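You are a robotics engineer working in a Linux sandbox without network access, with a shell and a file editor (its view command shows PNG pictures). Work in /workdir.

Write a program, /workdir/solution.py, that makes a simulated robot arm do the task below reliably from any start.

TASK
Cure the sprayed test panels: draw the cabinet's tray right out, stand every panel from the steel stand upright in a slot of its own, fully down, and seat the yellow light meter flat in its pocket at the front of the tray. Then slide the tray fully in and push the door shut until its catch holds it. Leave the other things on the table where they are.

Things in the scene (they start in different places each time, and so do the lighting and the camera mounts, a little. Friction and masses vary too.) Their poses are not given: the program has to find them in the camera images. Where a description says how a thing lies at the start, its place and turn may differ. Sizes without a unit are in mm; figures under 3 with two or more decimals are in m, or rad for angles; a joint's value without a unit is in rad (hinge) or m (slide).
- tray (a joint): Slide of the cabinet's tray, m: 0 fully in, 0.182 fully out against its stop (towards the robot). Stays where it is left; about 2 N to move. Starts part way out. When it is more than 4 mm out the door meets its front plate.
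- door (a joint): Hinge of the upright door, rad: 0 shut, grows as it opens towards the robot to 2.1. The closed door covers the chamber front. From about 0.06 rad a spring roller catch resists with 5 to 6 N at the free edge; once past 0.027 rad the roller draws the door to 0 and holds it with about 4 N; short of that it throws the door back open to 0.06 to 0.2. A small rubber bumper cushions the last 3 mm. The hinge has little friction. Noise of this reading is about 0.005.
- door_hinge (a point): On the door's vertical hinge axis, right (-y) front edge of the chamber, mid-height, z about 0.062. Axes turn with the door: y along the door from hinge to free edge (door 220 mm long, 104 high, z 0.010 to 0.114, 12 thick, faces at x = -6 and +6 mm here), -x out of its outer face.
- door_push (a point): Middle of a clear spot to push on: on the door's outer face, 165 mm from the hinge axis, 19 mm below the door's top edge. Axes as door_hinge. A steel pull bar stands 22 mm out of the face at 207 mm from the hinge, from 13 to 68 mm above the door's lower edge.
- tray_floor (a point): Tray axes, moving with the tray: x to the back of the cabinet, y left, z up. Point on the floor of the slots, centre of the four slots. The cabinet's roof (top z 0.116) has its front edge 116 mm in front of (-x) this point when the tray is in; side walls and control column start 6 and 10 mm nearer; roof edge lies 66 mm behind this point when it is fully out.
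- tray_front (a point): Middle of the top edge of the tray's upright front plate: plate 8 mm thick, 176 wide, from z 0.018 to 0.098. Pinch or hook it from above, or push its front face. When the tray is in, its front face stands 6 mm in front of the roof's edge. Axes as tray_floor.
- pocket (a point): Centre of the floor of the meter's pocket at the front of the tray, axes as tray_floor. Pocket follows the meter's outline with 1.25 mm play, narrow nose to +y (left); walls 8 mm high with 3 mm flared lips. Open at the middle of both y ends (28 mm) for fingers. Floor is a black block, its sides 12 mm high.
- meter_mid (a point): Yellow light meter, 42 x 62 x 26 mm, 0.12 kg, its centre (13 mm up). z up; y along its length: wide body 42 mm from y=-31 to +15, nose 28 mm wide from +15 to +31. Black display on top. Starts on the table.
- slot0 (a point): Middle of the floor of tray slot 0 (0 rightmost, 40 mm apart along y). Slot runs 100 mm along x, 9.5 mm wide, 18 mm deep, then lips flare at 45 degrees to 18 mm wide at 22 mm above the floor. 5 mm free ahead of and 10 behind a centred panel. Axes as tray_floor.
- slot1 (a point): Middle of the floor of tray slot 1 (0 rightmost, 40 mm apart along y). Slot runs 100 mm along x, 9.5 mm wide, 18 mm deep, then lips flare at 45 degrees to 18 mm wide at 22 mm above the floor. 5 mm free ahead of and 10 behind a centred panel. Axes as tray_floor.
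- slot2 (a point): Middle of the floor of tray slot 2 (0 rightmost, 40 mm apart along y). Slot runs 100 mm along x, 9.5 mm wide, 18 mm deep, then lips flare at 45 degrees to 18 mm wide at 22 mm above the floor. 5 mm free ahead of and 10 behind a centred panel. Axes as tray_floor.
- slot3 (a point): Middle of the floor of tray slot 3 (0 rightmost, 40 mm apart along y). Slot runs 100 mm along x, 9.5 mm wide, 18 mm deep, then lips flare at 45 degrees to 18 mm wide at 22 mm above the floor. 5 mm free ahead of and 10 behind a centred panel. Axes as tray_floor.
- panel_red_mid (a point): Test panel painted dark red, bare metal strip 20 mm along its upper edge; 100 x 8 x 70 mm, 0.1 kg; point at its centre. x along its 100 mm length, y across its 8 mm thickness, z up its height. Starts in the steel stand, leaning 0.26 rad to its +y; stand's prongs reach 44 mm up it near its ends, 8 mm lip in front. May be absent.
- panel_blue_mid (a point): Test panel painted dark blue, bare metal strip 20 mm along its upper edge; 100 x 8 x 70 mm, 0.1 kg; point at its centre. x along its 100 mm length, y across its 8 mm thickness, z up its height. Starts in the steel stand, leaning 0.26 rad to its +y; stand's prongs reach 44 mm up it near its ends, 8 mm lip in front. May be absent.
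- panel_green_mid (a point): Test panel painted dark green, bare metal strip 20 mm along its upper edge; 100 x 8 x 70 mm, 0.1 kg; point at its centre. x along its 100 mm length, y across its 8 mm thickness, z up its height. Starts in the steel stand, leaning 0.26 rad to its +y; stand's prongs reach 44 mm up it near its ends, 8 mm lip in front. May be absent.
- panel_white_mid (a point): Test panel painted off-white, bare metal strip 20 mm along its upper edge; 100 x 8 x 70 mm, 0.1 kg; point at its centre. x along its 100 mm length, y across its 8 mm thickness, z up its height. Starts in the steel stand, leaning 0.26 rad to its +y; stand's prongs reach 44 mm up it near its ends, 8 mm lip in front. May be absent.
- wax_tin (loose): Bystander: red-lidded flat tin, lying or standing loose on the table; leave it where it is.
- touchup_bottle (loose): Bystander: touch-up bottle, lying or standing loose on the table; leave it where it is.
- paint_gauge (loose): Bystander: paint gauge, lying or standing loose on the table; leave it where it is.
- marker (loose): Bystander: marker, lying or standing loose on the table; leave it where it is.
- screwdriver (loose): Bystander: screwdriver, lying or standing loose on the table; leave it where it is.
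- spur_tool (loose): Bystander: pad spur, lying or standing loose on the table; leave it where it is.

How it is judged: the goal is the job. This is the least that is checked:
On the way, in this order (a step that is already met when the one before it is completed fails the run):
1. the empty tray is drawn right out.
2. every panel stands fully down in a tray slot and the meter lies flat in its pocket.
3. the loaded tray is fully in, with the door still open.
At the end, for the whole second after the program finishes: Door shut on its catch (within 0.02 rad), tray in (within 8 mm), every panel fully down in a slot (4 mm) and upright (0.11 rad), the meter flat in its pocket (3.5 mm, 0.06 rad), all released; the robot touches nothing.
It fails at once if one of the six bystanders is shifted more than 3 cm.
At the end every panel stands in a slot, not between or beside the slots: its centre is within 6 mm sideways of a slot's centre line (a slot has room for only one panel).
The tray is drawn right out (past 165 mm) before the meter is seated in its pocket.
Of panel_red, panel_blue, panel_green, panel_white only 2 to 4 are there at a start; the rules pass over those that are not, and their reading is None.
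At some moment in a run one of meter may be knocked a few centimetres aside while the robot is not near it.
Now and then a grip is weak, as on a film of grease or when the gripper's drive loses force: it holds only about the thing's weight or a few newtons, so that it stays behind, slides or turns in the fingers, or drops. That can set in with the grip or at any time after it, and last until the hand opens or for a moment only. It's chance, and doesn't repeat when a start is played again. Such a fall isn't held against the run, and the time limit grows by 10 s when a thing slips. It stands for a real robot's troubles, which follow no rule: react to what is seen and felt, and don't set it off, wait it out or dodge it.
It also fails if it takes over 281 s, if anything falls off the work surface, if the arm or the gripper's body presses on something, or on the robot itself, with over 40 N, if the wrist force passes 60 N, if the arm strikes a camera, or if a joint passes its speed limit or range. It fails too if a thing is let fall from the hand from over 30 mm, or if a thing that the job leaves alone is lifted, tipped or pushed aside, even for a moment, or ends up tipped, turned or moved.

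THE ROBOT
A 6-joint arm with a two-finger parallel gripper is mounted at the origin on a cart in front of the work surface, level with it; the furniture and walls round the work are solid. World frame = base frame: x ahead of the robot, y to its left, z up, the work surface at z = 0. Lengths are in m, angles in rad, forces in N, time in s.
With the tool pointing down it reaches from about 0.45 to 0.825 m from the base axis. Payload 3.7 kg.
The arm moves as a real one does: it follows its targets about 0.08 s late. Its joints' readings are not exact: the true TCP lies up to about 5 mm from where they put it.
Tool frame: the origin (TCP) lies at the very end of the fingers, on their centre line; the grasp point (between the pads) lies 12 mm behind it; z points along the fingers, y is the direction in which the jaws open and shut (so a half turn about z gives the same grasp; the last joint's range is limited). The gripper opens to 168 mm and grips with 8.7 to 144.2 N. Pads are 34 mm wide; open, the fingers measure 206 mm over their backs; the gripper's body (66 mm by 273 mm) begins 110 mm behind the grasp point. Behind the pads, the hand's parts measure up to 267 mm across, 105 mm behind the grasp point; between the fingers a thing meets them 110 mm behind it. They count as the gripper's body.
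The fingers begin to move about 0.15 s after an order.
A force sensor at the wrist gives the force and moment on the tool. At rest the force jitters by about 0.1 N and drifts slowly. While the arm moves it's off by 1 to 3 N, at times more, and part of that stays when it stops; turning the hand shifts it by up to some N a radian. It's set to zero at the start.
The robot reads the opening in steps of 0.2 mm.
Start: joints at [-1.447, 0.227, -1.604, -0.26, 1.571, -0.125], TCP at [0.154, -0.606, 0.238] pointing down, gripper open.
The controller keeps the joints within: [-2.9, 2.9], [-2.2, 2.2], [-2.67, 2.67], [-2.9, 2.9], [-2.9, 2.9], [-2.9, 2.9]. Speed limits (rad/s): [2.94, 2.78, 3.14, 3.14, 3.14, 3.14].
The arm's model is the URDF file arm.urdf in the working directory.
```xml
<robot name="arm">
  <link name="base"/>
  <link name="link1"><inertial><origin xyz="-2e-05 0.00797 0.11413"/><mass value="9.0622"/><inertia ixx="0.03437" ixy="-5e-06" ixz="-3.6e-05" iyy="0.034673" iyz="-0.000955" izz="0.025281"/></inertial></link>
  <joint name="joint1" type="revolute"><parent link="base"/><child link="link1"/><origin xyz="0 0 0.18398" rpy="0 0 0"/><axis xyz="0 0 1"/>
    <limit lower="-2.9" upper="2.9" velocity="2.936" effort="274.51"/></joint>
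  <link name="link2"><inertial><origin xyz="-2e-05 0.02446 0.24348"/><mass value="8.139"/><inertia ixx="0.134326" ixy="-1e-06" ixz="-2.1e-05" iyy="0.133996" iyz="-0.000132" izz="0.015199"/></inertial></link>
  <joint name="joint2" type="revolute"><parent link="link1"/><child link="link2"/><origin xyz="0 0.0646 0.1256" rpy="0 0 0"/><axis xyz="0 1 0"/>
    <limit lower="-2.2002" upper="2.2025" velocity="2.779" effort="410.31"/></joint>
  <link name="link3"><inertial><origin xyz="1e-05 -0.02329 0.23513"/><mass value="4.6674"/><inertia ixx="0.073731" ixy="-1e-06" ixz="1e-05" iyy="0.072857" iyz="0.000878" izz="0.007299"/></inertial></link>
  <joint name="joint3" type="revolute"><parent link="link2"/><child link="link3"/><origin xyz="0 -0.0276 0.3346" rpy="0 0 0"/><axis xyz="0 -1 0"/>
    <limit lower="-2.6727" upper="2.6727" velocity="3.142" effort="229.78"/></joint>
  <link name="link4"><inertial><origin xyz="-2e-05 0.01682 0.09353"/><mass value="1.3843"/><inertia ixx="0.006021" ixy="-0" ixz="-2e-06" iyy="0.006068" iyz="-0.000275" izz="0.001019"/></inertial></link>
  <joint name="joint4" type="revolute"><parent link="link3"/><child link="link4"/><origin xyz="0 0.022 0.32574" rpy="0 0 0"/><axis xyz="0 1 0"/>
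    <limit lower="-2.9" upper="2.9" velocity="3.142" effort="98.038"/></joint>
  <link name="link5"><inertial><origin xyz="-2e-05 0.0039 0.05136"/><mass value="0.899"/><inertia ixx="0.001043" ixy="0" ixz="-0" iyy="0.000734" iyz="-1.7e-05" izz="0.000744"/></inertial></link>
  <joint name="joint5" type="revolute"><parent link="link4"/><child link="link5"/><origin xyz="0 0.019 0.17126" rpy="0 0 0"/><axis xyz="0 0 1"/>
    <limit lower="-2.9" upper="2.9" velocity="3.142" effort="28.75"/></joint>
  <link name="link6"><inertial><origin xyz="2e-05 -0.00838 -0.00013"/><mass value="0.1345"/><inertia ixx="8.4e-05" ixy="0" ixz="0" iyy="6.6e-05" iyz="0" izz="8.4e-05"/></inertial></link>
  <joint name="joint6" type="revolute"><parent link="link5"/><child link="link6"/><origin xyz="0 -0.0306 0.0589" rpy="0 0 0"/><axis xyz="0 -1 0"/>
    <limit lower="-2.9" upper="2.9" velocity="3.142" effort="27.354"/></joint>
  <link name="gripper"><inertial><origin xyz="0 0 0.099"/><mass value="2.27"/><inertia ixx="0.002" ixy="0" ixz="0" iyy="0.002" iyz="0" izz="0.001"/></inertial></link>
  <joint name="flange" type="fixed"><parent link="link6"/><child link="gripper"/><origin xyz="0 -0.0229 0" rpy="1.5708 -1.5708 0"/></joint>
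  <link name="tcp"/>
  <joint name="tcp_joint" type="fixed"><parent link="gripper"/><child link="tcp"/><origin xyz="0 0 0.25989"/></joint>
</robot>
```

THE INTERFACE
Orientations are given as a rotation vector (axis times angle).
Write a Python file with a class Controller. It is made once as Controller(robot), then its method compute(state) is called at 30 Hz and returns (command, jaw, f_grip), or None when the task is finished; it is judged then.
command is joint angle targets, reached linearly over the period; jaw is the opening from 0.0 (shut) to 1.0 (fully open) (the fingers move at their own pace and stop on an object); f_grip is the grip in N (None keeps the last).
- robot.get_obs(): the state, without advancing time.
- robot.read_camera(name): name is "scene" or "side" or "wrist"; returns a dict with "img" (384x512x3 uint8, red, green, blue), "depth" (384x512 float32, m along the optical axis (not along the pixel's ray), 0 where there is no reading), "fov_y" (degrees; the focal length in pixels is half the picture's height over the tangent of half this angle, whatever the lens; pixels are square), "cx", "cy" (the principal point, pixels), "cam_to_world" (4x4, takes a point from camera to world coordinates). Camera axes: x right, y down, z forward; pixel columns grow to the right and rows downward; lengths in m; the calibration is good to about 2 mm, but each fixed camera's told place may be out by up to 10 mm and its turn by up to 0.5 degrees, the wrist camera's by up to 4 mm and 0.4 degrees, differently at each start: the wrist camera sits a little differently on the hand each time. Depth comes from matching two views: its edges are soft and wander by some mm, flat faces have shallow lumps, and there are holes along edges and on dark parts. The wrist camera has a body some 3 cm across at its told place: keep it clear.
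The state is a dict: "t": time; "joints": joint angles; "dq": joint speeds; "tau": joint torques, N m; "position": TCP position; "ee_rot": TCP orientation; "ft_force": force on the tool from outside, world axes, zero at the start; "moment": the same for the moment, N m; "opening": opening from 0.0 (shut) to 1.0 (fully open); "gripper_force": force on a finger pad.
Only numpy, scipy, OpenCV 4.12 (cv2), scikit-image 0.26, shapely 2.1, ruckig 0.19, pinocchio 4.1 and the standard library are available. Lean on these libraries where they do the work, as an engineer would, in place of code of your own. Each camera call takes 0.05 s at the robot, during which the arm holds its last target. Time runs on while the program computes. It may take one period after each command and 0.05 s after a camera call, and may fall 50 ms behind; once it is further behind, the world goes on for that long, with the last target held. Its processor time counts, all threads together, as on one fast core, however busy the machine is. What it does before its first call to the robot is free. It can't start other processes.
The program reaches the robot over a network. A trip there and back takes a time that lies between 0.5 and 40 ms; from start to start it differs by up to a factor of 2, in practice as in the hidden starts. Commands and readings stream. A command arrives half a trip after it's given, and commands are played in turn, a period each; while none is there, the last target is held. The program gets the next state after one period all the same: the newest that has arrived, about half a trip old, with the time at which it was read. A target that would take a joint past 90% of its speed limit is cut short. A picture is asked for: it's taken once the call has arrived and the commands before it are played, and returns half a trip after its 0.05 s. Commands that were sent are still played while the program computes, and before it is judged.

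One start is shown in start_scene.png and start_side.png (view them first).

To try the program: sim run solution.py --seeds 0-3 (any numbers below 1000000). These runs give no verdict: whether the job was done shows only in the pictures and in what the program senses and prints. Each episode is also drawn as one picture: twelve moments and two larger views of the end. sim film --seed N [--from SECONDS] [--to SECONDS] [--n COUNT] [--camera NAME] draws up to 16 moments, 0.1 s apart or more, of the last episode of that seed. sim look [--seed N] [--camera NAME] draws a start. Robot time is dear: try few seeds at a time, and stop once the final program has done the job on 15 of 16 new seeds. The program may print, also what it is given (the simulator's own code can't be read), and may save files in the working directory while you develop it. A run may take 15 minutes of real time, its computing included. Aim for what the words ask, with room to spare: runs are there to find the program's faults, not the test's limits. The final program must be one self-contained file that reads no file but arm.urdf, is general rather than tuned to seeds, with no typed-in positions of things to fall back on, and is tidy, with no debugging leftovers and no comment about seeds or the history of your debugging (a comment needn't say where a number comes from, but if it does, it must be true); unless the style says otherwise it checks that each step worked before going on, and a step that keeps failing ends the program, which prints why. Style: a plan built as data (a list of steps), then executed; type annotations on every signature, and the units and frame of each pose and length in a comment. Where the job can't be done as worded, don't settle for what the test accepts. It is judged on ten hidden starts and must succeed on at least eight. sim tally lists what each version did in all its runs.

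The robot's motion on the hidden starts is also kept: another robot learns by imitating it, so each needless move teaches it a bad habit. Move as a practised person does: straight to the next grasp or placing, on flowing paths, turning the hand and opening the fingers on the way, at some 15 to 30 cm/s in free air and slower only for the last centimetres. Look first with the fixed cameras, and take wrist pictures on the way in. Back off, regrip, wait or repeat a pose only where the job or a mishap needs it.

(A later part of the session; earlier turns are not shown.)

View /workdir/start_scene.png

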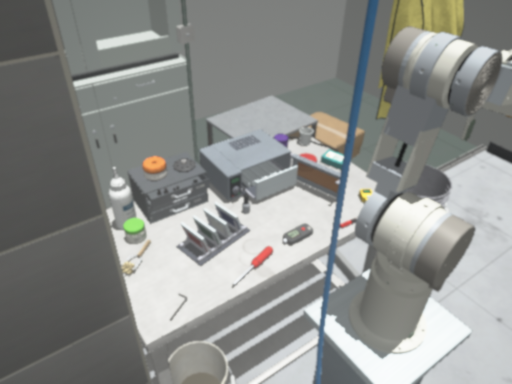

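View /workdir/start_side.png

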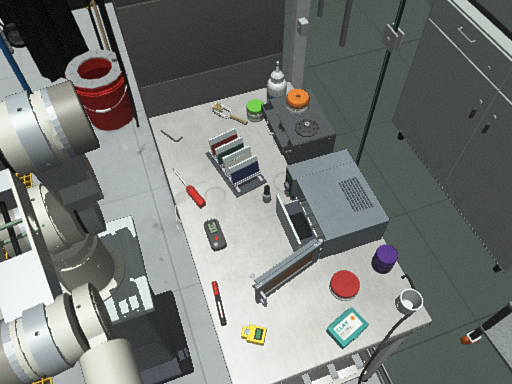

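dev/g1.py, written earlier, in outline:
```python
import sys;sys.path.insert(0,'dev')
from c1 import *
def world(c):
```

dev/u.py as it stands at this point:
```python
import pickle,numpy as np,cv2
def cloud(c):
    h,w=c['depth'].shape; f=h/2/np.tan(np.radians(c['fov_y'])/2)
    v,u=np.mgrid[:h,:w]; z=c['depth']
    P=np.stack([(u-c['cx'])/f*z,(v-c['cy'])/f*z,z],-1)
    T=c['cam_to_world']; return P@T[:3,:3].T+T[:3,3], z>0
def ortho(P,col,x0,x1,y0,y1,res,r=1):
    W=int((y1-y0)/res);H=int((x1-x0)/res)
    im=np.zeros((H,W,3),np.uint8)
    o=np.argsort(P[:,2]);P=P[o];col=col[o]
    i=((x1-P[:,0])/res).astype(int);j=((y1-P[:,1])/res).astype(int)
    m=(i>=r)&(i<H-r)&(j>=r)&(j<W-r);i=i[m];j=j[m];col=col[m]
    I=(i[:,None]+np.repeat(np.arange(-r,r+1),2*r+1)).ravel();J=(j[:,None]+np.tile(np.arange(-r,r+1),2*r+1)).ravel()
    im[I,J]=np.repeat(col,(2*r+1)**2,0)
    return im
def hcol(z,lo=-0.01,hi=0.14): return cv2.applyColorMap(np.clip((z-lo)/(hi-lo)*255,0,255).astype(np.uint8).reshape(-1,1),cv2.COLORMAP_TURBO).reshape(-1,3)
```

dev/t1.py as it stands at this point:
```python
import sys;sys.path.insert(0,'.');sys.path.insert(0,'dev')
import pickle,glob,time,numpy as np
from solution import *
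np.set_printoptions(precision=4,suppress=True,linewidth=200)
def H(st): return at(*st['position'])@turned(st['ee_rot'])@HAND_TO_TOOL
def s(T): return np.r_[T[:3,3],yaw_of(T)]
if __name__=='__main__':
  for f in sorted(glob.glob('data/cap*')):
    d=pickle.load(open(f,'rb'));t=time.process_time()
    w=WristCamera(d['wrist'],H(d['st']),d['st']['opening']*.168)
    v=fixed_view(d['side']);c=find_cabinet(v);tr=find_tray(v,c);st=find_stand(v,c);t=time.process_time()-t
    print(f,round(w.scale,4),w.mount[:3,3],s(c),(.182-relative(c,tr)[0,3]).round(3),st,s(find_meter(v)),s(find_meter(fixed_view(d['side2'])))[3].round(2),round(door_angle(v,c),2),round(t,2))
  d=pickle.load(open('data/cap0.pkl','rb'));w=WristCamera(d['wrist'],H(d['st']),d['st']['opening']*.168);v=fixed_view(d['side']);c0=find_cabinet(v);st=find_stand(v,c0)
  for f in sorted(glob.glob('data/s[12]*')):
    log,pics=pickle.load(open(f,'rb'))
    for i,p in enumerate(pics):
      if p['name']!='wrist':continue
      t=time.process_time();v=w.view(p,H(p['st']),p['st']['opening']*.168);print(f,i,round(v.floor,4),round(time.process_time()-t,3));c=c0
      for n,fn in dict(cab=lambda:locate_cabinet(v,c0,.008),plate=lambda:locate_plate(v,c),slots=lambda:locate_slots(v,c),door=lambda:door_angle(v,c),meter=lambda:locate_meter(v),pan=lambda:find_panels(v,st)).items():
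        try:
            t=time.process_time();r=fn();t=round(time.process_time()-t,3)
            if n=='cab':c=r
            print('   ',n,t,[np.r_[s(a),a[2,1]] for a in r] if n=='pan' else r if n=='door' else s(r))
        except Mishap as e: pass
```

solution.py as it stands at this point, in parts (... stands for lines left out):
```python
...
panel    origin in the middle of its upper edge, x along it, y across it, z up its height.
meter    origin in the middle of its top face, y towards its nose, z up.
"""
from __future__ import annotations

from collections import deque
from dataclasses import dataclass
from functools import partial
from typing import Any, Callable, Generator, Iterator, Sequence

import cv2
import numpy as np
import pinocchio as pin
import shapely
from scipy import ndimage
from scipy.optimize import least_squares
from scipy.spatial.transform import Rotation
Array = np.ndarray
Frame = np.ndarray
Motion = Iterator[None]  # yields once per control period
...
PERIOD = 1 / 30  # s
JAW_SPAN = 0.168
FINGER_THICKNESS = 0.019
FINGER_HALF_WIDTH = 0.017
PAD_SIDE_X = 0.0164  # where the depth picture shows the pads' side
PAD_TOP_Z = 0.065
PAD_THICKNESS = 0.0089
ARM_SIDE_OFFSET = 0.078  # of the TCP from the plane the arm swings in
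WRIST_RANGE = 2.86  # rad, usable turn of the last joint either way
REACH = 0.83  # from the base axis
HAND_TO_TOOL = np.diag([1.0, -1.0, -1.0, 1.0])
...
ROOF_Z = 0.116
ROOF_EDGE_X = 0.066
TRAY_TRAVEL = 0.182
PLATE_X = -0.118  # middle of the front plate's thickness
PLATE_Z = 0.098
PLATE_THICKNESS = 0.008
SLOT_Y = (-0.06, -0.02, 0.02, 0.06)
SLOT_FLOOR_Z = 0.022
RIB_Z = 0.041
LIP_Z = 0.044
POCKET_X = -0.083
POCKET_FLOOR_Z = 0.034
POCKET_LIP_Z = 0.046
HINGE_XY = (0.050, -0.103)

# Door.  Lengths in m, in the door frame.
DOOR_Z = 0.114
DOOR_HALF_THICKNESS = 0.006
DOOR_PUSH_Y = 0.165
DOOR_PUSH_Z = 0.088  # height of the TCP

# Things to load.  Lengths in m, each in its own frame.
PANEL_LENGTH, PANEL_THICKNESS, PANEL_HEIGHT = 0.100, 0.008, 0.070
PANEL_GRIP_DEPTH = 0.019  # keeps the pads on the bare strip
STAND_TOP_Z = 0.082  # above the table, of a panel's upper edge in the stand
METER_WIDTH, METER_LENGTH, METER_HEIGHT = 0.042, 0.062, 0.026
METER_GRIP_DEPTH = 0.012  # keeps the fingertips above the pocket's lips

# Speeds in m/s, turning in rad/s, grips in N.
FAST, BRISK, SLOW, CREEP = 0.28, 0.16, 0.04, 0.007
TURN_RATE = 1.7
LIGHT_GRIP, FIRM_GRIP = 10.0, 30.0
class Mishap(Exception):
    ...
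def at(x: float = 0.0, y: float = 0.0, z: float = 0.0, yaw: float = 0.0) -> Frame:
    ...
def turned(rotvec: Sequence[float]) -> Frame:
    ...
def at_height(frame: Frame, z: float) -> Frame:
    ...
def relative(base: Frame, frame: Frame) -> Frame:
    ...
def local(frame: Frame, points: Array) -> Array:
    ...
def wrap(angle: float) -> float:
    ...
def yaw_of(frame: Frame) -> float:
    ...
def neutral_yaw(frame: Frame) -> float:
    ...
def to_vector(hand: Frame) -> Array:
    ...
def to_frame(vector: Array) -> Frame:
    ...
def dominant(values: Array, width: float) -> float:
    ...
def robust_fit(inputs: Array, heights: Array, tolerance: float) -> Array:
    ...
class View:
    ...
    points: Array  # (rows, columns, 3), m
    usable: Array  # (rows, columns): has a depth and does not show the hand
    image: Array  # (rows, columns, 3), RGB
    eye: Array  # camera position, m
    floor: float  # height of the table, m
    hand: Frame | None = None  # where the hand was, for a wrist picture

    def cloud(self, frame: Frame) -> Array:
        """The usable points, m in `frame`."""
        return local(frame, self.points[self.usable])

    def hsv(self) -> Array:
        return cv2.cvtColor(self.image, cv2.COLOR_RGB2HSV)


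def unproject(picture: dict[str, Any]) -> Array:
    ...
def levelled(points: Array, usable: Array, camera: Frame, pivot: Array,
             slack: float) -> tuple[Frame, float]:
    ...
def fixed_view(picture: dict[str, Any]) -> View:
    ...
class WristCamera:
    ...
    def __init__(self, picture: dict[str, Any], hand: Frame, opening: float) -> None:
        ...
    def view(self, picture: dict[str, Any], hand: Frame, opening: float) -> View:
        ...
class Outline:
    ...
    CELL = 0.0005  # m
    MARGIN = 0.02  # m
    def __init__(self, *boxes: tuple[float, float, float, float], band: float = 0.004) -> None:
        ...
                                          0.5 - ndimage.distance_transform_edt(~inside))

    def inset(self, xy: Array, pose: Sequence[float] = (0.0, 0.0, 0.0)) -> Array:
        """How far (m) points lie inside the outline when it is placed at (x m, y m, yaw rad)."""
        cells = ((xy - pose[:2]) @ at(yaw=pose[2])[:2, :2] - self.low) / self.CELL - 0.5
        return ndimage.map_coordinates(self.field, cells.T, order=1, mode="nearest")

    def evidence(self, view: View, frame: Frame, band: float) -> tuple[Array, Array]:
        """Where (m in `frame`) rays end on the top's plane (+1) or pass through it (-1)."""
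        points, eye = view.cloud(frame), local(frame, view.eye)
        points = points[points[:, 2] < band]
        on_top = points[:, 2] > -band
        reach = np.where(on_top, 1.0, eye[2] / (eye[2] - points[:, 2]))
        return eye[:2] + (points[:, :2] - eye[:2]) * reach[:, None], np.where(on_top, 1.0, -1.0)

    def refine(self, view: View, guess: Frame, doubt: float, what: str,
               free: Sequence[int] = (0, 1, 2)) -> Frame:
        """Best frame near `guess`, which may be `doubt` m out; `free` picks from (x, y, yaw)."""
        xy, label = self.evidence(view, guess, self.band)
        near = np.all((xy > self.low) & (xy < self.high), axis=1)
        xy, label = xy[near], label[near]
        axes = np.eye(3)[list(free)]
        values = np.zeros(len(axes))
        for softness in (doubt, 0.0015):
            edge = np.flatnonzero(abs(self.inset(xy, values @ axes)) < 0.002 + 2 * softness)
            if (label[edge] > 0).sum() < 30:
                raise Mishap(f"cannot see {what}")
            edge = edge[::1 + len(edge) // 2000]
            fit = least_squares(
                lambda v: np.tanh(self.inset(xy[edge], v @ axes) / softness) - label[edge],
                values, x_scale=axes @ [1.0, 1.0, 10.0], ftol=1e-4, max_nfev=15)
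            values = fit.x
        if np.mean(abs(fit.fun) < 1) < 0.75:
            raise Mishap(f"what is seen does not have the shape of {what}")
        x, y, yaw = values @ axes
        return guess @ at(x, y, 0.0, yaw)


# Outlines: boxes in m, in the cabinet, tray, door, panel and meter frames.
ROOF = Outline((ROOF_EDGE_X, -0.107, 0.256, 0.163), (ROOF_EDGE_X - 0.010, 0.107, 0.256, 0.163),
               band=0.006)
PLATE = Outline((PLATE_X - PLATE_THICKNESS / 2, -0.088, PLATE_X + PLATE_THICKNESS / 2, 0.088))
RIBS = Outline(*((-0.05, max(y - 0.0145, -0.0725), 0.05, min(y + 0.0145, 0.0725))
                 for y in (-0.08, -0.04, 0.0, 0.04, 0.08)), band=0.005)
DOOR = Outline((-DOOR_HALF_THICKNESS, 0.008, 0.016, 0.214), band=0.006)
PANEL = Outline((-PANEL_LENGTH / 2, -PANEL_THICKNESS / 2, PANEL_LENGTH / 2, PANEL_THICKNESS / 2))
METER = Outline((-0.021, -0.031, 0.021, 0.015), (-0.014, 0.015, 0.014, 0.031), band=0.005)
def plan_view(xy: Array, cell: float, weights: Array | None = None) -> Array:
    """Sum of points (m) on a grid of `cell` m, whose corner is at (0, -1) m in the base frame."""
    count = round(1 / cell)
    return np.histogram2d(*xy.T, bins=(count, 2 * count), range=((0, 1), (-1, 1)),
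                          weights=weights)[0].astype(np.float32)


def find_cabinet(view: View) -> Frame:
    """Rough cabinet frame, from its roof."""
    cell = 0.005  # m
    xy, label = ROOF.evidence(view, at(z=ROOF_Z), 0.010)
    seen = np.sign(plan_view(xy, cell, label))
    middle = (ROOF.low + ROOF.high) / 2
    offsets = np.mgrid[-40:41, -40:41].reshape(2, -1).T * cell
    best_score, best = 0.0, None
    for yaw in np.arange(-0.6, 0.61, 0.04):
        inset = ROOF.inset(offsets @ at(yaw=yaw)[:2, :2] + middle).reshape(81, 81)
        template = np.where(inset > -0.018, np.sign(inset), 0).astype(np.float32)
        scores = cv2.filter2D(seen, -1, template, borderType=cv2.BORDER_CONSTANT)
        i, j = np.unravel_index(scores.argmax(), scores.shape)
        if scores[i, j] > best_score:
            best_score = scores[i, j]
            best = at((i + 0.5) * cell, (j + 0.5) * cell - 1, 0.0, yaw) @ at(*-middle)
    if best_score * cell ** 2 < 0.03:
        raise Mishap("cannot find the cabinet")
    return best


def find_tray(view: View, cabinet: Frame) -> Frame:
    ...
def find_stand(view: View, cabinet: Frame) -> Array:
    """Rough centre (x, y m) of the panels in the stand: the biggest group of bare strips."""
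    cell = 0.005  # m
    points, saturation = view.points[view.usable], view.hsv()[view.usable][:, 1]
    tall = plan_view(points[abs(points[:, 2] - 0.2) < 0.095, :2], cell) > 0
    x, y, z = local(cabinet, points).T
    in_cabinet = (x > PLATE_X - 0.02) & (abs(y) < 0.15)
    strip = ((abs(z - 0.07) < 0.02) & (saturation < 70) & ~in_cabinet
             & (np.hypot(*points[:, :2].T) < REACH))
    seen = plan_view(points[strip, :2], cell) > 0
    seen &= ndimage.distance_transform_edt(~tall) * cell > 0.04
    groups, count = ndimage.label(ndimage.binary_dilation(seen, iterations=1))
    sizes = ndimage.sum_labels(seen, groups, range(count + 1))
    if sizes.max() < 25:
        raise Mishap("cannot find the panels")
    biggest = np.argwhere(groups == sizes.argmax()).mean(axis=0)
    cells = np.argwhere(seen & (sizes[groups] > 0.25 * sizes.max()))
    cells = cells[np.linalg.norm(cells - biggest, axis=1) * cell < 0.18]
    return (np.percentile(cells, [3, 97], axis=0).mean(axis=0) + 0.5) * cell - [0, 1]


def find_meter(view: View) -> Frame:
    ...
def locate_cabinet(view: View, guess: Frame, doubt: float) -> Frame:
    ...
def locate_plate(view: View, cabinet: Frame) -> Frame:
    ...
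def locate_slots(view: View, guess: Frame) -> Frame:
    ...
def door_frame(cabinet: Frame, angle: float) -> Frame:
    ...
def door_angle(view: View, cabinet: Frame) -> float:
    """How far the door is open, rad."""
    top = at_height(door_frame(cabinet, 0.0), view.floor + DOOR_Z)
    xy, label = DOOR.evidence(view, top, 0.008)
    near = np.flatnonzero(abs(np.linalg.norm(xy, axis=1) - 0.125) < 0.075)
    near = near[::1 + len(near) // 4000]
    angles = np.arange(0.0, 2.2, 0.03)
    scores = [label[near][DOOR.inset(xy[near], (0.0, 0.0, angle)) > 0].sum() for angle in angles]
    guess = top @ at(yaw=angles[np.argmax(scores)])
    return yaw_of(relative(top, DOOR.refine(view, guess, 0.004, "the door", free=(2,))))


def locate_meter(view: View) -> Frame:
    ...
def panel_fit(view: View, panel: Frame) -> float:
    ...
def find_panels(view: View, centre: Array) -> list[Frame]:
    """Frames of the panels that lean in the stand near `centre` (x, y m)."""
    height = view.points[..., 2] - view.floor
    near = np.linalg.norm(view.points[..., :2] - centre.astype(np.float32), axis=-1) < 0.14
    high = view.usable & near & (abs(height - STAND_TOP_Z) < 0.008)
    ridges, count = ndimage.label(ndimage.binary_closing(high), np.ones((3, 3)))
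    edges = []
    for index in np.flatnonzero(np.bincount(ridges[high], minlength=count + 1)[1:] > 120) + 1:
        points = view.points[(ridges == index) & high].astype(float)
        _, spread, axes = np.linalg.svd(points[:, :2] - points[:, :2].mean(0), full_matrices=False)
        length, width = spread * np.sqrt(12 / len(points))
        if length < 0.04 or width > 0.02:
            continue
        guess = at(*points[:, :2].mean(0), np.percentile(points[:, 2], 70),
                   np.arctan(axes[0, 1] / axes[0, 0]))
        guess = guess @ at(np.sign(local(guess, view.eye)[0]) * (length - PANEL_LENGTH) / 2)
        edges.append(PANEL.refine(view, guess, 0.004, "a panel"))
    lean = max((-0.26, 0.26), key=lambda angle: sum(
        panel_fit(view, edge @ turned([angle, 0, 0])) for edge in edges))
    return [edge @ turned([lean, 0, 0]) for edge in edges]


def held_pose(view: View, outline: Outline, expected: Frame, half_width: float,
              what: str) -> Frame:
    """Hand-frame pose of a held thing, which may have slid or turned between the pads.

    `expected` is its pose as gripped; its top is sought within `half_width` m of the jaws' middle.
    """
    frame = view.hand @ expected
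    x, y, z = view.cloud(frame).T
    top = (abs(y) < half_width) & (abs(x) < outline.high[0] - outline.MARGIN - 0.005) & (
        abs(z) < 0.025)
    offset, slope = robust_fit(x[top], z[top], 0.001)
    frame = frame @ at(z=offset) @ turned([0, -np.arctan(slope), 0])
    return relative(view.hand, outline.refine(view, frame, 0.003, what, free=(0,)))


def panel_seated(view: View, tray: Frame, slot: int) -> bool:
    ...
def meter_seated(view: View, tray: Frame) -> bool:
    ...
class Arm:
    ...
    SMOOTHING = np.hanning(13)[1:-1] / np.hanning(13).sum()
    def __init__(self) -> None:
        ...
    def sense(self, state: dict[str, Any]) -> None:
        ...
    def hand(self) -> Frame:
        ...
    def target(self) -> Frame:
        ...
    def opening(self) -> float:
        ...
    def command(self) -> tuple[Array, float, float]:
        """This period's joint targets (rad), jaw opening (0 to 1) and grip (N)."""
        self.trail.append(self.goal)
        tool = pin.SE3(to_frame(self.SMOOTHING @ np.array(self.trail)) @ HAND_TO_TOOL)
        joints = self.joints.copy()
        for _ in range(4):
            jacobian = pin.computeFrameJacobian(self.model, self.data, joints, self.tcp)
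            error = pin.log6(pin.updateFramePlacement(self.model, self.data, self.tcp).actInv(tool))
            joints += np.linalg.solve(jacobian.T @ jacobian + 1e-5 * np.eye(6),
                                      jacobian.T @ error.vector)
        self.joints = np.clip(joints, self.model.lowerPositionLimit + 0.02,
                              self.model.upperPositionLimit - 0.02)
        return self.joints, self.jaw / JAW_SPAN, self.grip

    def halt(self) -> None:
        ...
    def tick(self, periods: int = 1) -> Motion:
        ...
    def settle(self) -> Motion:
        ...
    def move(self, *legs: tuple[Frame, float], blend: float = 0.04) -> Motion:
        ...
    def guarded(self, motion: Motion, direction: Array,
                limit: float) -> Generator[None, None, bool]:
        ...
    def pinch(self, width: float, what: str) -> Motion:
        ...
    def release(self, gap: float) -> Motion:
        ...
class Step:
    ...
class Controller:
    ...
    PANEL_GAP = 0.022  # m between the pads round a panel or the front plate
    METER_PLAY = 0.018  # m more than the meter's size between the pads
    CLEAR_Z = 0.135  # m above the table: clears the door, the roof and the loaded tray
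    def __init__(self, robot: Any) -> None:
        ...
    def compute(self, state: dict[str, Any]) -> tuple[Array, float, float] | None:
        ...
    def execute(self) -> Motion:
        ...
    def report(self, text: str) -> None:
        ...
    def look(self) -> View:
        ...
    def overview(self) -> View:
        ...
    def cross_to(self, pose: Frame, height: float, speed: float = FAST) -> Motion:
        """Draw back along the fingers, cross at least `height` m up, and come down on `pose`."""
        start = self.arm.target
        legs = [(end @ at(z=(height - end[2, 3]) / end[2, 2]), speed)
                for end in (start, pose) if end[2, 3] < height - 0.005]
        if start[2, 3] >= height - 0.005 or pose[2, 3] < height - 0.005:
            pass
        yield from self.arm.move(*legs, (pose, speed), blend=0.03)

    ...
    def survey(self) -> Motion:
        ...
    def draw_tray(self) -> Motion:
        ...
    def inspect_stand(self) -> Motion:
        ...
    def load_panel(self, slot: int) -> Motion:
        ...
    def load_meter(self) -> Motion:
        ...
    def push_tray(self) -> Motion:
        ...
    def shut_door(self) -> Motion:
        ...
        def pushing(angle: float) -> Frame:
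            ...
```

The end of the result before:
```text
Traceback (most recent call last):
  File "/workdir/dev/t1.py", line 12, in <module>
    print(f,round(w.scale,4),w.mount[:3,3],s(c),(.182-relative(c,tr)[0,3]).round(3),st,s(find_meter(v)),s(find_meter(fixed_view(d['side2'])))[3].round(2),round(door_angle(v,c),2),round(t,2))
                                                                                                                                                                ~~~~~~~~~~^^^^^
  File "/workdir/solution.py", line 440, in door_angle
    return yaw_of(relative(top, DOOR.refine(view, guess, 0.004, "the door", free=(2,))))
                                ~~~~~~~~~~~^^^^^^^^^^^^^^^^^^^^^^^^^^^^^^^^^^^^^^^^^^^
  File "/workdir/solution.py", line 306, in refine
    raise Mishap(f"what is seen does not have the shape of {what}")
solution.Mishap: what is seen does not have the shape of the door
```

```bash
cd /workdir; sed -i 's/,round(door_angle(v,c),2),round(t,2))/,round(t,2))/' dev/t1.py; OMP_NUM_THREADS=1 OPENBLAS_NUM_THREADS=1 python dev/t1.py
```

```text
data/cap0.pkl 1.006 [0.0977 0.0129 0.2201] [ 0.5777 -0.0667  0.      0.04  ] 0.078 [0.4825 0.31  ] [ 0.4584 -0.3508  0.026   3.1185] 3.12 1.43
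data/cap1.pkl 0.999 [0.0951 0.0115 0.2192] [ 0.5977 -0.1067  0.      0.04  ] 0.059 [0.4875 0.265 ] [ 0.5006 -0.3741  0.026   0.1734] 0.15 1.66
data/cap2.pkl 0.9972 [0.0985 0.0122 0.2215] [ 0.5905 -0.0592  0.     -0.04  ] 0.054 [0.5125 0.2875] [ 0.4346 -0.3199  0.026   0.3461] 0.34 1.76
data/cap3.pkl 1.0004 [0.0947 0.0119 0.2243] [ 0.5727 -0.0817  0.      0.04  ] 0.05 [0.5175 0.26  ] [ 0.5046 -0.3359  0.026   0.791 ] 0.8 1.2
data/cap4.pkl 0.999 [0.097  0.0089 0.2204] [ 0.6042 -0.1079  0.      0.08  ] 0.071 [0.51  0.345] [ 0.3723 -0.3978  0.026   0.4498] 0.44 1.13
data/cap5.pkl 1.0054 [0.0929 0.0127 0.2228] [ 0.5877 -0.1017  0.      0.04  ] 0.062 [0.5625 0.2357] [ 0.3477 -0.351   0.026   1.9031] 1.9 1.17
data/cap6.pkl 1.0014 [0.0955 0.0128 0.2183] [ 0.6027 -0.0617  0.      0.04  ] 0.068 [0.4575 0.2925] [ 0.4005 -0.3582  0.026  -0.875 ] -0.87 1.44
data/cap7.pkl 1.001 [0.0957 0.0107 0.22  ] [ 0.5798 -0.0779  0.     -0.08  ] 0.08 [0.51   0.2125] [ 0.5507 -0.2727  0.026   0.4698] 0.47 1.44
data/s1_27194.pkl 1 -0.0002 0.32
    plate 0.059 [ 0.6837 -0.0625 -0.0002  0.04  ]
    door 0.176 1.8136984509427718
    meter 0.06 [ 0.467  -0.3522  0.0258  3.0931]
    pan 0.023 []
data/s1_27194.pkl 2 -0.0007 0.016
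    cab 0.081 [ 0.5759 -0.0611 -0.0007  0.0124]
    plate 0.057 [ 0.6848 -0.0597 -0.0007  0.0124]
    door 0.159 1.8695804928482178
    pan 0.023 []
data/s1_27194.pkl 3 -0.0 0.017
    cab 0.09 [ 0.576  -0.0607 -0.      0.0093]
    plate 0.059 [ 0.6851 -0.0596 -0.      0.0093]
    door 0.1 1.8731869190134462
    pan 0.013 []
data/s1_27194.pkl 4 -0.0009 0.013
    cab 0.057 [ 0.5762 -0.0593 -0.0009  0.0129]
    plate 0.05 [ 0.6857 -0.0579 -0.0009  0.0129]
    door 0.147 1.8793488527708164
    meter 0.033 [ 0.4649 -0.3516  0.0251  3.0998]
    pan 0.087 [array([ 0.511 ,  0.2253,  0.0846,  0.3139, -0.2571])]
data/s1_27194.pkl 5 -0.0005 0.021
    cab 0.08 [ 0.5734 -0.055  -0.0005  0.016 ]
    slots 0.075 [ 0.6105 -0.0711 -0.0005  0.016 ]
    pan 0.183 [array([ 0.5102,  0.227 ,  0.0876,  0.3342, -0.2571]), array([ 0.4667,  0.3538,  0.0864,  0.3297, -0.2571])]
data/s1_27194.pkl 6 -0.0002 0.019
    cab 0.052 [ 0.5762 -0.0563 -0.0002  0.0398]
    plate 0.031 [ 0.6842 -0.052  -0.0002  0.0398]
    pan 0.128 [array([ 0.5076,  0.2271,  0.0873,  0.3376, -0.2571]), array([ 0.4676,  0.3546,  0.0864,  0.3352, -0.2571])]
data/s1_27194.pkl 7 -0.0005 0.012
    pan 0.112 [array([ 0.5093,  0.2275,  0.0878,  0.3273, -0.2571]), array([ 0.4666,  0.3544,  0.0856,  0.3289, -0.2571])]
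data/s2_27194.pkl 1 -0.0006 0.015
    cab 0.056 [ 0.5744 -0.061  -0.0006  0.006 ]
    plate 0.032 [ 0.5752 -0.061  -0.0006  0.006 ]
    slots 0.036 [ 0.5746 -0.0595 -0.0006  0.006 ]
    door 0.101 1.8797728846279393
    pan 0.018 []
data/s2_27194.pkl 2 -0.0002 0.014
    cab 0.058 [ 0.5755 -0.0591 -0.0002  0.0158]
    plate 0.055 [ 0.5763 -0.0591 -0.0002  0.0158]
    slots 0.058 [ 0.5745 -0.0583 -0.0002  0.0158]
    door 0.163 1.8761571748179582
    meter 0.07 [ 0.4669 -0.3493  0.0258 -0.0236]
    pan 0.125 [array([0.5151, 0.2258, 0.0845, 0.3286, 0.2571])]
data/s2_27194.pkl 3 -0.0 0.017
    cab 0.089 [ 0.576  -0.0589 -0.      0.0141]
    plate 0.059 [ 0.5769 -0.0588 -0.      0.0141]
    slots 0.059 [ 0.5745 -0.0579 -0.      0.0141]
    door 0.156 1.880976709093949
    meter 0.053 [ 0.4663 -0.3501  0.026   3.0948]
    pan 0.103 [array([ 0.4738,  0.2126,  0.085 ,  0.2852, -0.2571])]
data/s2_27194.pkl 4 -0.0003 0.017
    cab 0.067 [ 0.5763 -0.0588 -0.0003  0.011 ]
    plate 0.04 [ 0.5756 -0.0588 -0.0003  0.011 ]
    slots 0.052 [ 0.575  -0.058  -0.0003  0.011 ]
    door 0.157 1.8886775559015088
    meter 0.057 [ 0.4654 -0.3502  0.0257  3.1128]
    pan 0.113 [array([0.5139, 0.2261, 0.0849, 0.3428, 0.2571])]
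```

```bash
cd /workdir; cat > dev/t2.py <<'E'
from t1 import *
from g1 import grid
d=pickle.load(open('data/cap0.pkl','rb'));w=WristCamera(d['wrist'],H(d['st']),d['st']['opening']*.168)
l,p1=pickle.load(open('data/s1_27194.pkl','rb'));l,p2=pickle.load(open('data/s2_27194.pkl','rb'))
c=at(0.5748,-0.058,0,0.013);ims=[];a=(-0.17,0.27,-0.2,0.2,0.0005)
for p in (p1[2],p1[3],p1[4],p2[3]):
    v=w.view(p,H(p['st']),p['st']['opening']*.168)
    xy,l=ROOF.evidence(v,at_height(c,v.floor+.116),0.006)
    from u import ortho
    ims.append(grid(ortho(np.c_[xy,l],np.where(l[:,None]>0,[[0,200,255]],[[120,40,0]]),*a,r=0),*a))
    for nm,m,k,sg in(('front',(abs(xy[:,1])<.08)&(abs(xy[:,0]-.066)<.01),0,1),('right',(abs(xy[:,1]+.109)<.01)&(xy[:,0]>.08)&(xy[:,0]<.24),1,1),('left',(abs(xy[:,1]-.165)<.01)&(xy[:,0]>.08)&(xy[:,0]<.24),1,-1),('col',(abs(xy[:,1]-.137)<.02)&(abs(xy[:,0]-.056)<.01),0,1)):
        if m.sum()>100:
            q=xy[m];r=least_squares(lambda t:np.tanh(sg*(q[:,k]-t[0]-t[1]*(q[:,1-k]-q[:,1-k].mean()))/.0015)-l[m],[q[:,k].mean(),0]);print(nm,r.x,end='  ')
    print()
cv2.imwrite('pics/m.png',np.vstack([np.hstack(ims[:2]),np.hstack(ims[2:])]))
E
python dev/t2.py
```

View /workdir/pics/m.png

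```text
front [0.07 0.  ]  right [-0.11  0.  ]  
front [ 0.07 -0.01]  right [-0.11 -0.  ]  
front [ 0.07 -0.  ]  right [-0.11 -0.02]  left [0.16 0.  ]  col [0.06 0.04]  
front [0.07 0.  ]  right [-0.11 -0.  ]  left [0.16 0.01]  col [0.06 0.01]
```

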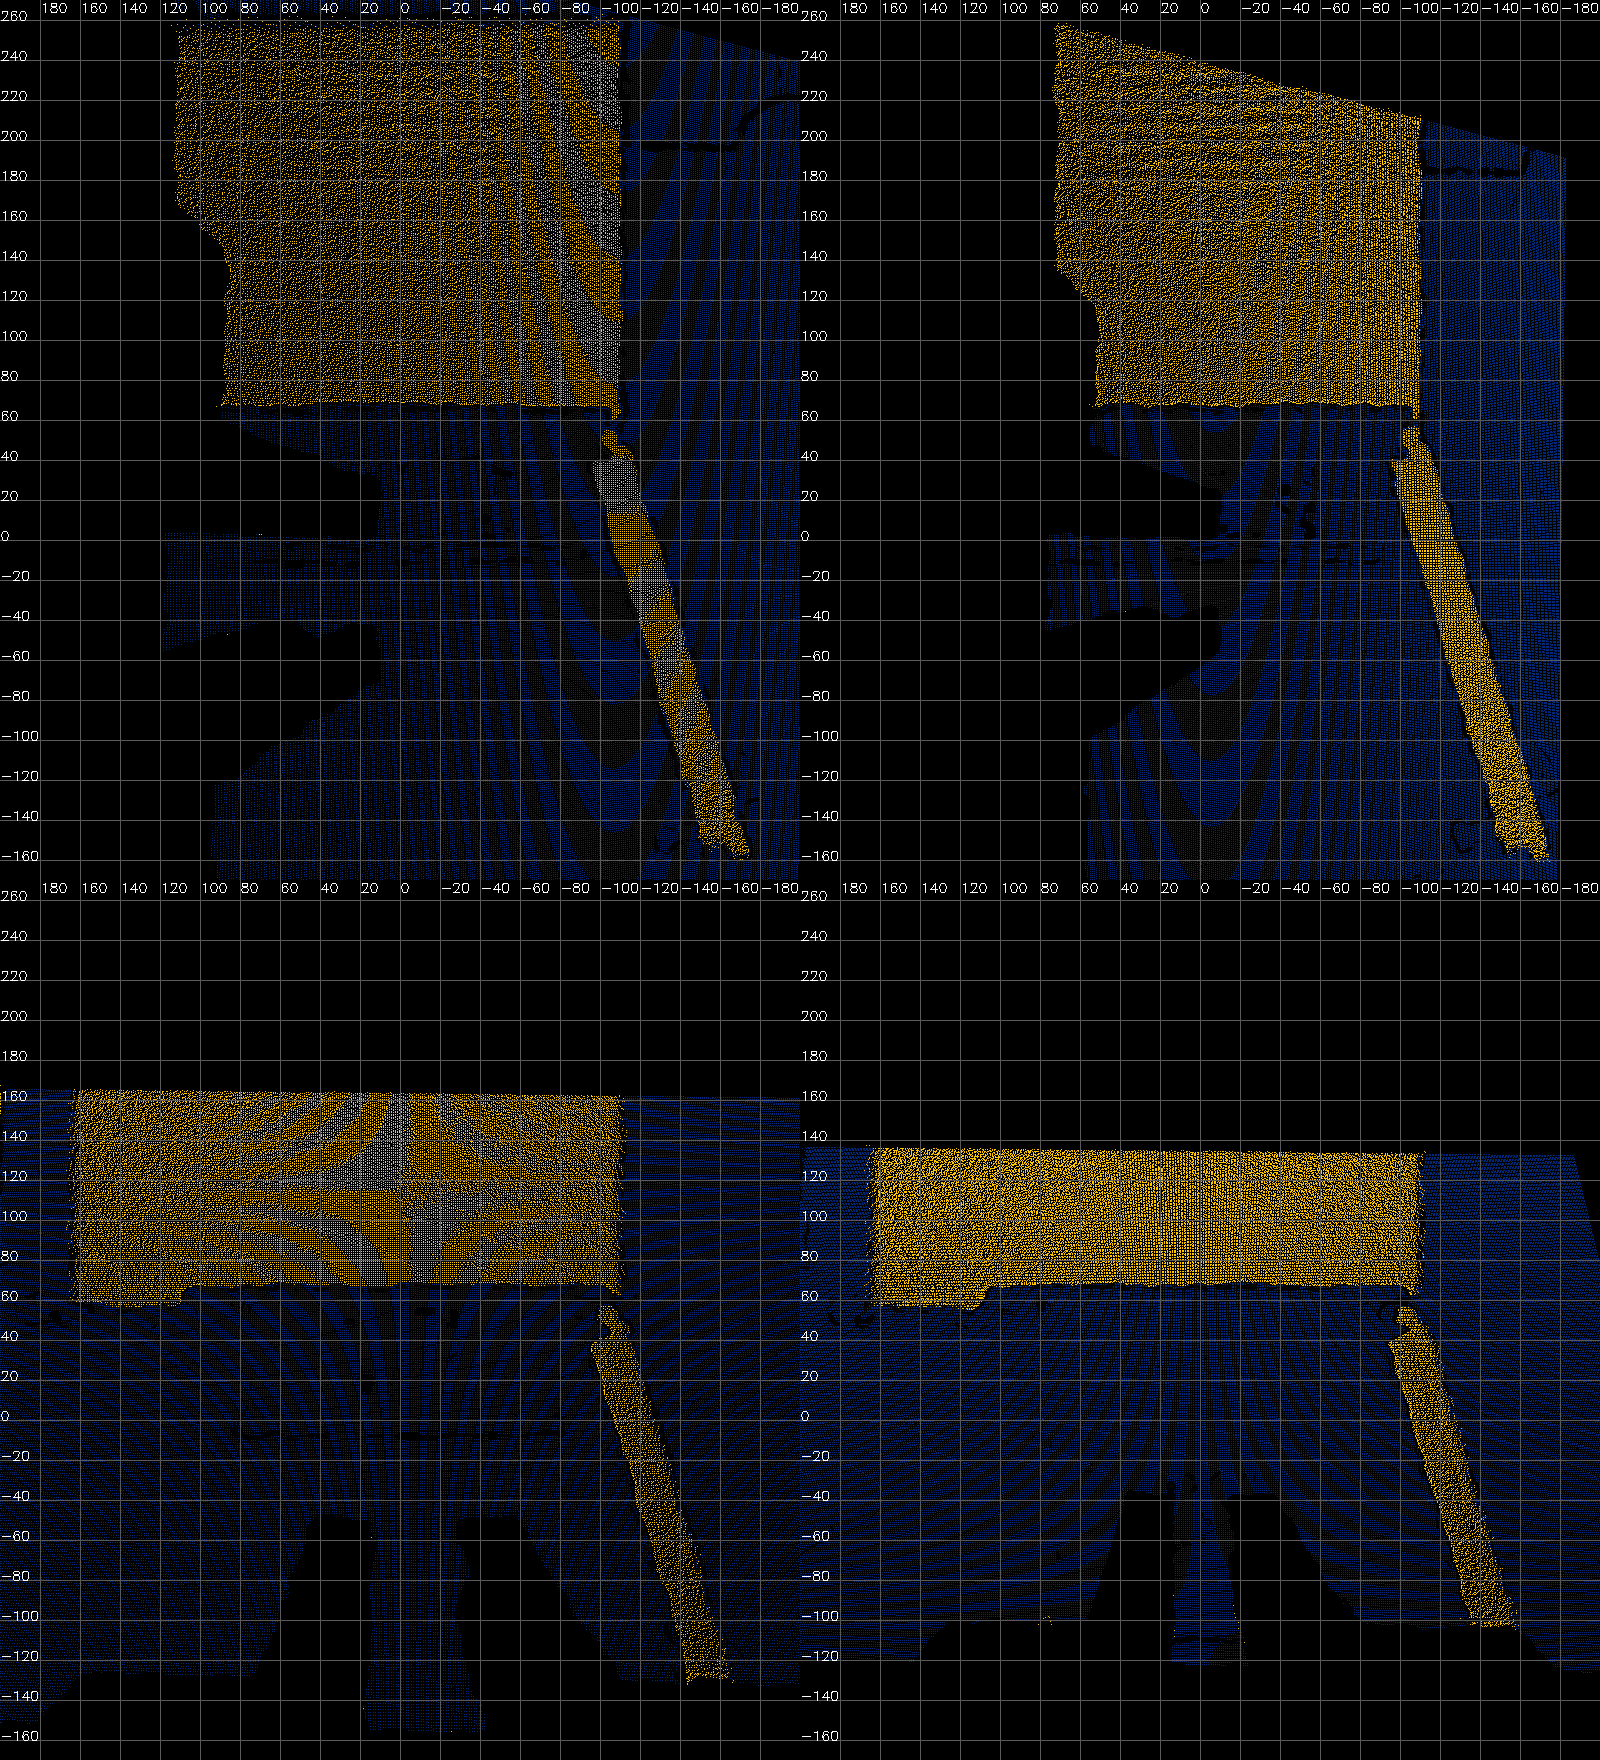

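```bash
cd /workdir; python - <<'E'
s=open('solution.py').read()
s=s.replace("""ROOF = Outline((ROOF_EDGE_X, -0.107, 0.256, 0.163), (ROOF_EDGE_X - 0.010, 0.107, 0.256, 0.163),
               band=0.006)""","""ROOF = Outline((ROOF_EDGE_X, -0.110, 0.257, 0.1645), (ROOF_EDGE_X - 0.010, 0.109, 0.257, 0.1645),
               band=0.006)""")
s=s.replace("HINGE_XY = (0.050, -0.103)","HINGE_XY = (0.050, -0.104)").replace("STAND_TOP_Z = 0.082","STAND_TOP_Z = 0.086")
s=s.replace("""    return np.histogram2d(*xy.T, bins=(count, 2 * count), range=((0, 1), (-1, 1)),
                          weights=weights)[0].astype(np.float32)""","""    cells = np.ravel_multi_index(((xy + [0, 1]) / cell).astype(int).T, (count, 2 * count), "clip")
    grid = np.bincount(cells, weights, 2 * count ** 2).reshape(count, 2 * count)
    return np.pad(grid[1:-1, 1:-1], 1).astype(np.float32)""")
s=s.replace('''    cell = 0.005  # m
    xy, label = ROOF''','''    cell = 0.008  # m
    xy, label = ROOF''').replace("np.mgrid[-40:41, -40:41]","np.mgrid[-24:25, -24:25]").replace("reshape(81, 81)","reshape(49, 49)").replace("np.arange(-0.6, 0.61, 0.04)","np.arange(-0.6, 0.61, 0.05)")
s=s.replace('''    def cloud(self, frame: Frame) -> Array:
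        """The usable points, m in `frame`."""
        return local(frame, self.points[self.usable])
''','''    @cached_property
    def scattered(self) -> Array:
        """The usable points as a list, m."""
        return self.points.reshape(-1, 3).compress(self.usable.ravel(), axis=0)

    def cloud(self, frame: Frame) -> Array:
        """The usable points, m in `frame`."""
        return local(frame, self.scattered)
''').replace("import partial","import cached_property, partial")
s=s.replace('''        points, eye = view.cloud(frame), local(frame, view.eye)
        points = points[points[:, 2] < band]
        on_top = points[:, 2] > -band
        reach = np.where(on_top, 1.0, eye[2] / (eye[2] - points[:, 2]))
        return eye[:2] + (points[:, :2] - eye[:2]) * reach[:, None], np.where(on_top, 1.0, -1.0)
''','''        x, y, z = view.cloud(frame).T
        eye = local(frame, view.eye).astype(np.float32)
        reach = np.where(z > -band, 1, eye[2] / (eye[2] - np.minimum(z, 0)))
        x, y = eye[0] + (x - eye[0]) * reach, eye[1] + (y - eye[1]) * reach
        keep = ((z < band) & (x > self.low[0] - margin) & (x < self.high[0] + margin)
                & (y > self.low[1] - margin) & (y < self.high[1] + margin))
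        return np.c_[x[keep], y[keep]], np.where(z[keep] > -band, 1.0, -1.0)
''').replace('''    def evidence(self, view: View, frame: Frame, band: float) -> tuple[Array, Array]:
        """Where (m in `frame`) rays end on the top's plane (+1) or pass through it (-1)."""''','''    def evidence(self, view: View, frame: Frame, band: float,
                 margin: float = 0.0) -> tuple[Array, Array]:
        """Where (m in `frame`) rays end within `band` m of the top's plane (+1) or pass it (-1).

        Only the surroundings of the outline, widened by `margin` m, are covered.
        """''').replace('''        near = np.all((xy > self.low) & (xy < self.high), axis=1)
        xy, label = xy[near], label[near]
''','').replace("at(z=ROOF_Z), 0.010)","at(z=ROOF_Z), 0.010, 1.0)").replace("DOOR.evidence(view, top, 0.008)","DOOR.evidence(view, top, 0.008, 0.2)")
s=s.replace("np.sign(local(guess, view.eye)[0]) * (length - PANEL_LENGTH) / 2","np.sign(local(guess, view.eye)[0]) * min(length - PANEL_LENGTH, 0) / 2")
open('solution.py','w').write(s)
E
cat > dev/wrap.py <<'E'

import pickle as _pk, os as _os
class _Rec:
    def __init__(s,r): s.r=r; s.pics=[]
    def get_obs(s):
        o=s.r.get_obs()
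        if s.pics: s.pics[-1]['st']=o
        return o
    def read_camera(s,n):
        c=s.r.read_camera(n); d=dict(c); d['name']=n; d['st']=s.c.arm.state; s.pics.append(d); return c
_C=Controller
class Controller(_C):
    def __init__(s,robot):
        s._r=_Rec(robot); s._r.c=s; s._log=[]; super().__init__(s._r)
    def _save(s):
        k=f"{[p for p in s._r.pics if p['name']=='side'][0]['cam_to_world'][0,3]*1e5:.0f}"
        print('saved',k); _pk.dump((s._log,s._r.pics),open(f'/workdir/data/r{k}.pkl','wb'))
    def compute(s,st):
        try: out=super().compute(st)
        except Exception:
            s._save(); raise
        s._log.append((st,out,s.arm.goal))
        if out is None: s._save()
        return out
E
cat > dev/run.sh <<'E'
cd /workdir; cat solution.py dev/wrap.py $2 > dev/w.py; sim run dev/w.py --seeds $1
E
OMP_NUM_THREADS=1 OPENBLAS_NUM_THREADS=1 python dev/t1.py | grep -E "cap|cab"; bash dev/run.sh 0
```

```text
data/cap0.pkl 1.006 [0.0977 0.0129 0.2201] [ 0.5771 -0.071   0.      0.05  ] 0.077 [0.4825 0.31  ] [ 0.4584 -0.3508  0.026   3.1185] 3.12 0.71
data/cap1.pkl 0.999 [0.0951 0.0115 0.2192] [ 0.5931 -0.103   0.      0.05  ] 0.054 [0.4875 0.265 ] [ 0.5006 -0.3741  0.026   0.1734] 0.15 0.68
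data/cap2.pkl 0.9972 [0.0985 0.0122 0.2215] [ 0.5903 -0.0554  0.     -0.05  ] 0.054 [0.5125 0.2875] [ 0.4346 -0.3199  0.026   0.3461] 0.34 0.7
data/cap3.pkl 1.0004 [0.0947 0.0119 0.2243] [ 0.5771 -0.079   0.      0.05  ] 0.055 [0.5175 0.26  ] [ 0.5046 -0.3359  0.026   0.791 ] 0.8 0.71
data/cap4.pkl 0.999 [0.097  0.0089 0.2204] [ 0.6011 -0.095   0.      0.05  ] 0.069 [0.51  0.345] [ 0.3723 -0.3978  0.026   0.4498] 0.44 0.65
data/cap5.pkl 1.0054 [0.0929 0.0127 0.2228] [ 0.587  -0.1107  0.      0.1   ] 0.06 [0.5625 0.2357] [ 0.3477 -0.351   0.026   1.9031] 1.9 0.68
data/cap6.pkl 1.0014 [0.0955 0.0128 0.2183] [ 0.6011 -0.063   0.      0.05  ] 0.066 [0.4575 0.2925] [ 0.4005 -0.3582  0.026  -0.875 ] -0.87 0.67
data/cap7.pkl 1.001 [0.0957 0.0107 0.22  ] [ 0.5816 -0.0715  0.     -0.1   ] 0.082 [0.51   0.2125] [ 0.5507 -0.2727  0.026   0.4698] 0.47 0.72
    cab 0.061 [ 0.5757 -0.0581 -0.0007  0.0124]
    cab 0.066 [ 0.5759 -0.0577 -0.      0.0098]
    cab 0.045 [ 0.5762 -0.0589 -0.0009  0.0137]
    cab 0.055 [ 0.5735 -0.0565 -0.0005  0.0164]
    cab 0.048 [ 0.5763 -0.0577 -0.0002  0.0399]
    cab 0.056 [ 0.5744 -0.058  -0.0006  0.0068]
    cab 0.049 [ 0.5755 -0.0595 -0.0002  0.0163]
    cab 0.066 [ 0.576  -0.0591 -0.      0.0152]
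    cab 0.043 [ 0.5762 -0.0581 -0.0003  0.0109]
seed 0: stopped at 2.70 s: the force at the wrist passed 60 N (2.7 s, 0.16 s of it while the program computed)
  peaks (forces smoothed over 0.04 s; joint_speed as a share of its limit): {'wrist_N': 63.82, 'joint_speed': 1.03}
  printed:
      0.3 s  survey the table: done
seed 0 drawn, picture: /workdir/pics/film_11_0.png
1 run
```

```bash
cd /workdir; sim film --seed 0 --from 1.2 --to 2.7 --n 8 --camera side
```

View /workdir/pics/film_11_0.png

```text
picture: /workdir/pics/part_0_0.png
```

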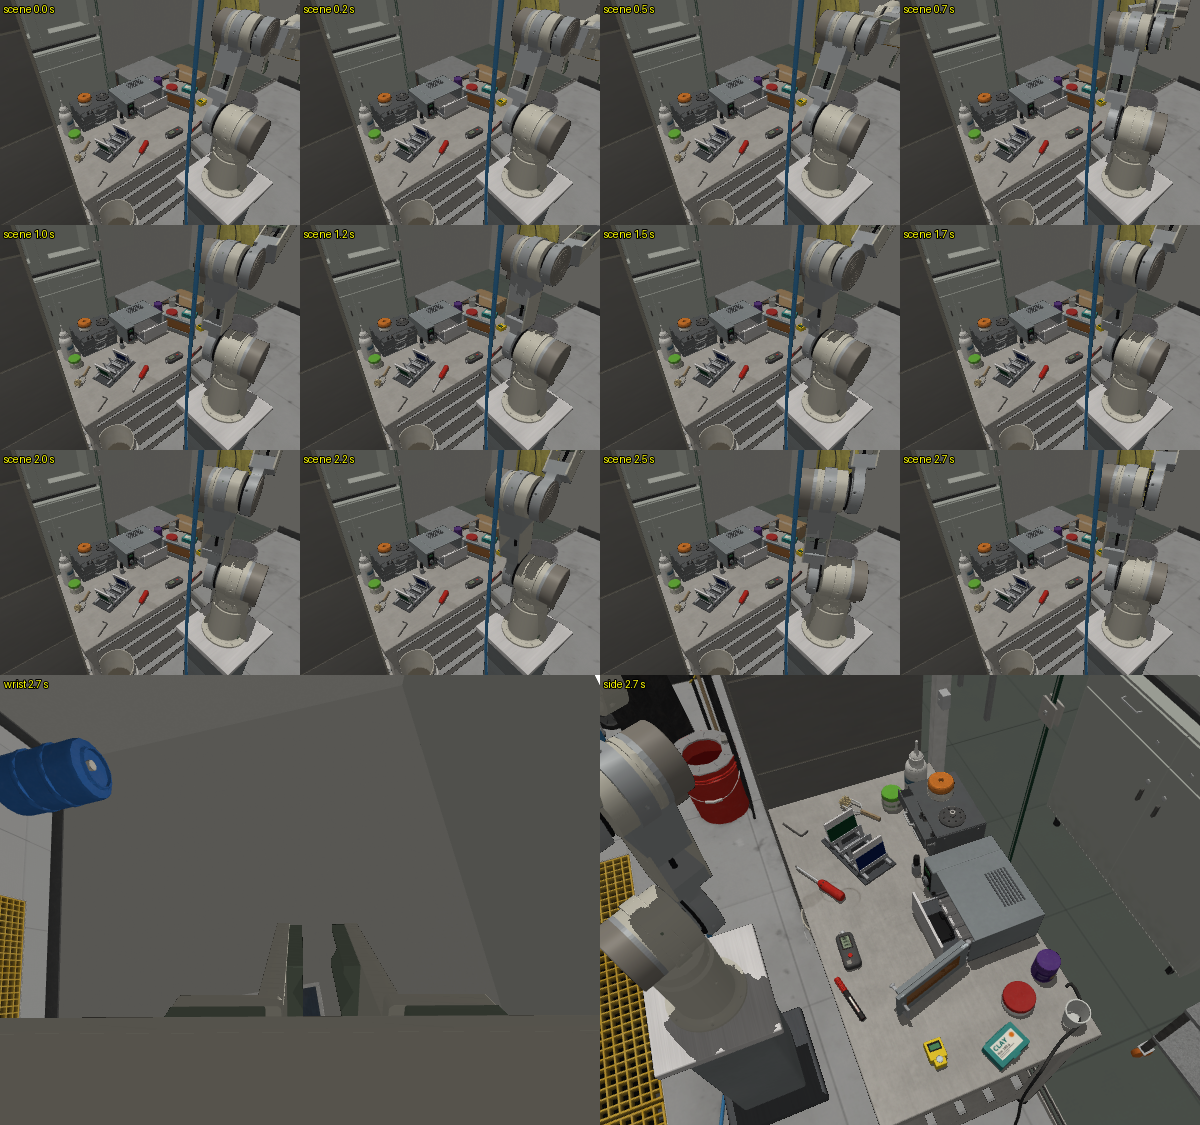

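```bash
cd /workdir; python - <<'E'
s=open('solution.py').read()
s=s.replace("""            error = pin.log6(pin.updateFramePlacement(self.model, self.data, self.tcp).actInv(tool))
""","""            pin.framesForwardKinematics(self.model, self.data, joints)
            error = pin.log6(self.data.oMf[self.tcp].actInv(tool))
""")
s=s.replace("""        if start[2, 3] >= height - 0.005 or pose[2, 3] < height - 0.005:
            pass
""","")
open('solution.py','w').write(s)
E
cat > dev/wrap.py <<'E'

import pickle as _pk
class _Rec:
    def __init__(s,r): s.r=r; s.buf=[]; s.f=None; s.last=None
    def get_obs(s):
        o=s.r.get_obs(); s.last['st']=o; return o
    def read_camera(s,n):
        c=s.r.read_camera(n); d=dict(c); d['name']=n; d['st']=s.c.arm.state; s.last=d; s.buf.append(d)
        if n=='side' and s.f is None:
            k=f"{c['cam_to_world'][0,3]*1e5:.0f}"; print('rec',k); s.f=open(f'/workdir/data/r{k}.pkl','wb')
        return c
    def flush(s):
        if s.f:
            for b in s.buf: _pk.dump(b,s.f)
            s.buf=[]; s.f.flush()
_C=Controller
class Controller(_C):
    def __init__(s,robot):
        s._r=_Rec(robot); s._r.c=s; super().__init__(s._r)
    def compute(s,st):
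        try:
            out=super().compute(st); s._r.buf.append((st,out,s.arm.goal)); return out
        finally: s._r.flush()
E
cat >> dev/u.py <<'E'
def load(k):
    log=[];pics=[]
    with open(f'/workdir/data/r{k}.pkl','rb') as f:
        while True:
            try:b=pickle.load(f)
            except EOFError:break
            (pics if isinstance(b,dict) else log).append(b)
    return log,pics
E
cat > dev/t3.py <<'E'
from t1 import *
d=pickle.load(open('data/cap0.pkl','rb'));a=Arm();a.sense(d['st']);Q=[]
for m in (a.move((at(.5,0,.15,-1.57),.28),(at(.5,.3,.15,.3)@turned([-.26,0,0]),.28)),a.settle()):
  for _ in m: Q.append(a.command()[0])
print(len(Q),Q[0],Q[-1],abs(np.diff(Q,axis=0)).max(0)*30,a.data.oMf[a.tcp].translation)
E
python dev/t3.py
```

```text
122 [-1.447   0.227  -1.6045 -0.2596  1.5708 -0.125 ] [ 0.5408  0.2761 -1.8226 -0.4645  1.3185  0.2489] [0.6899 0.5199 0.7129 0.3474 0.2426 1.1129] [0.5  0.3  0.15]
```

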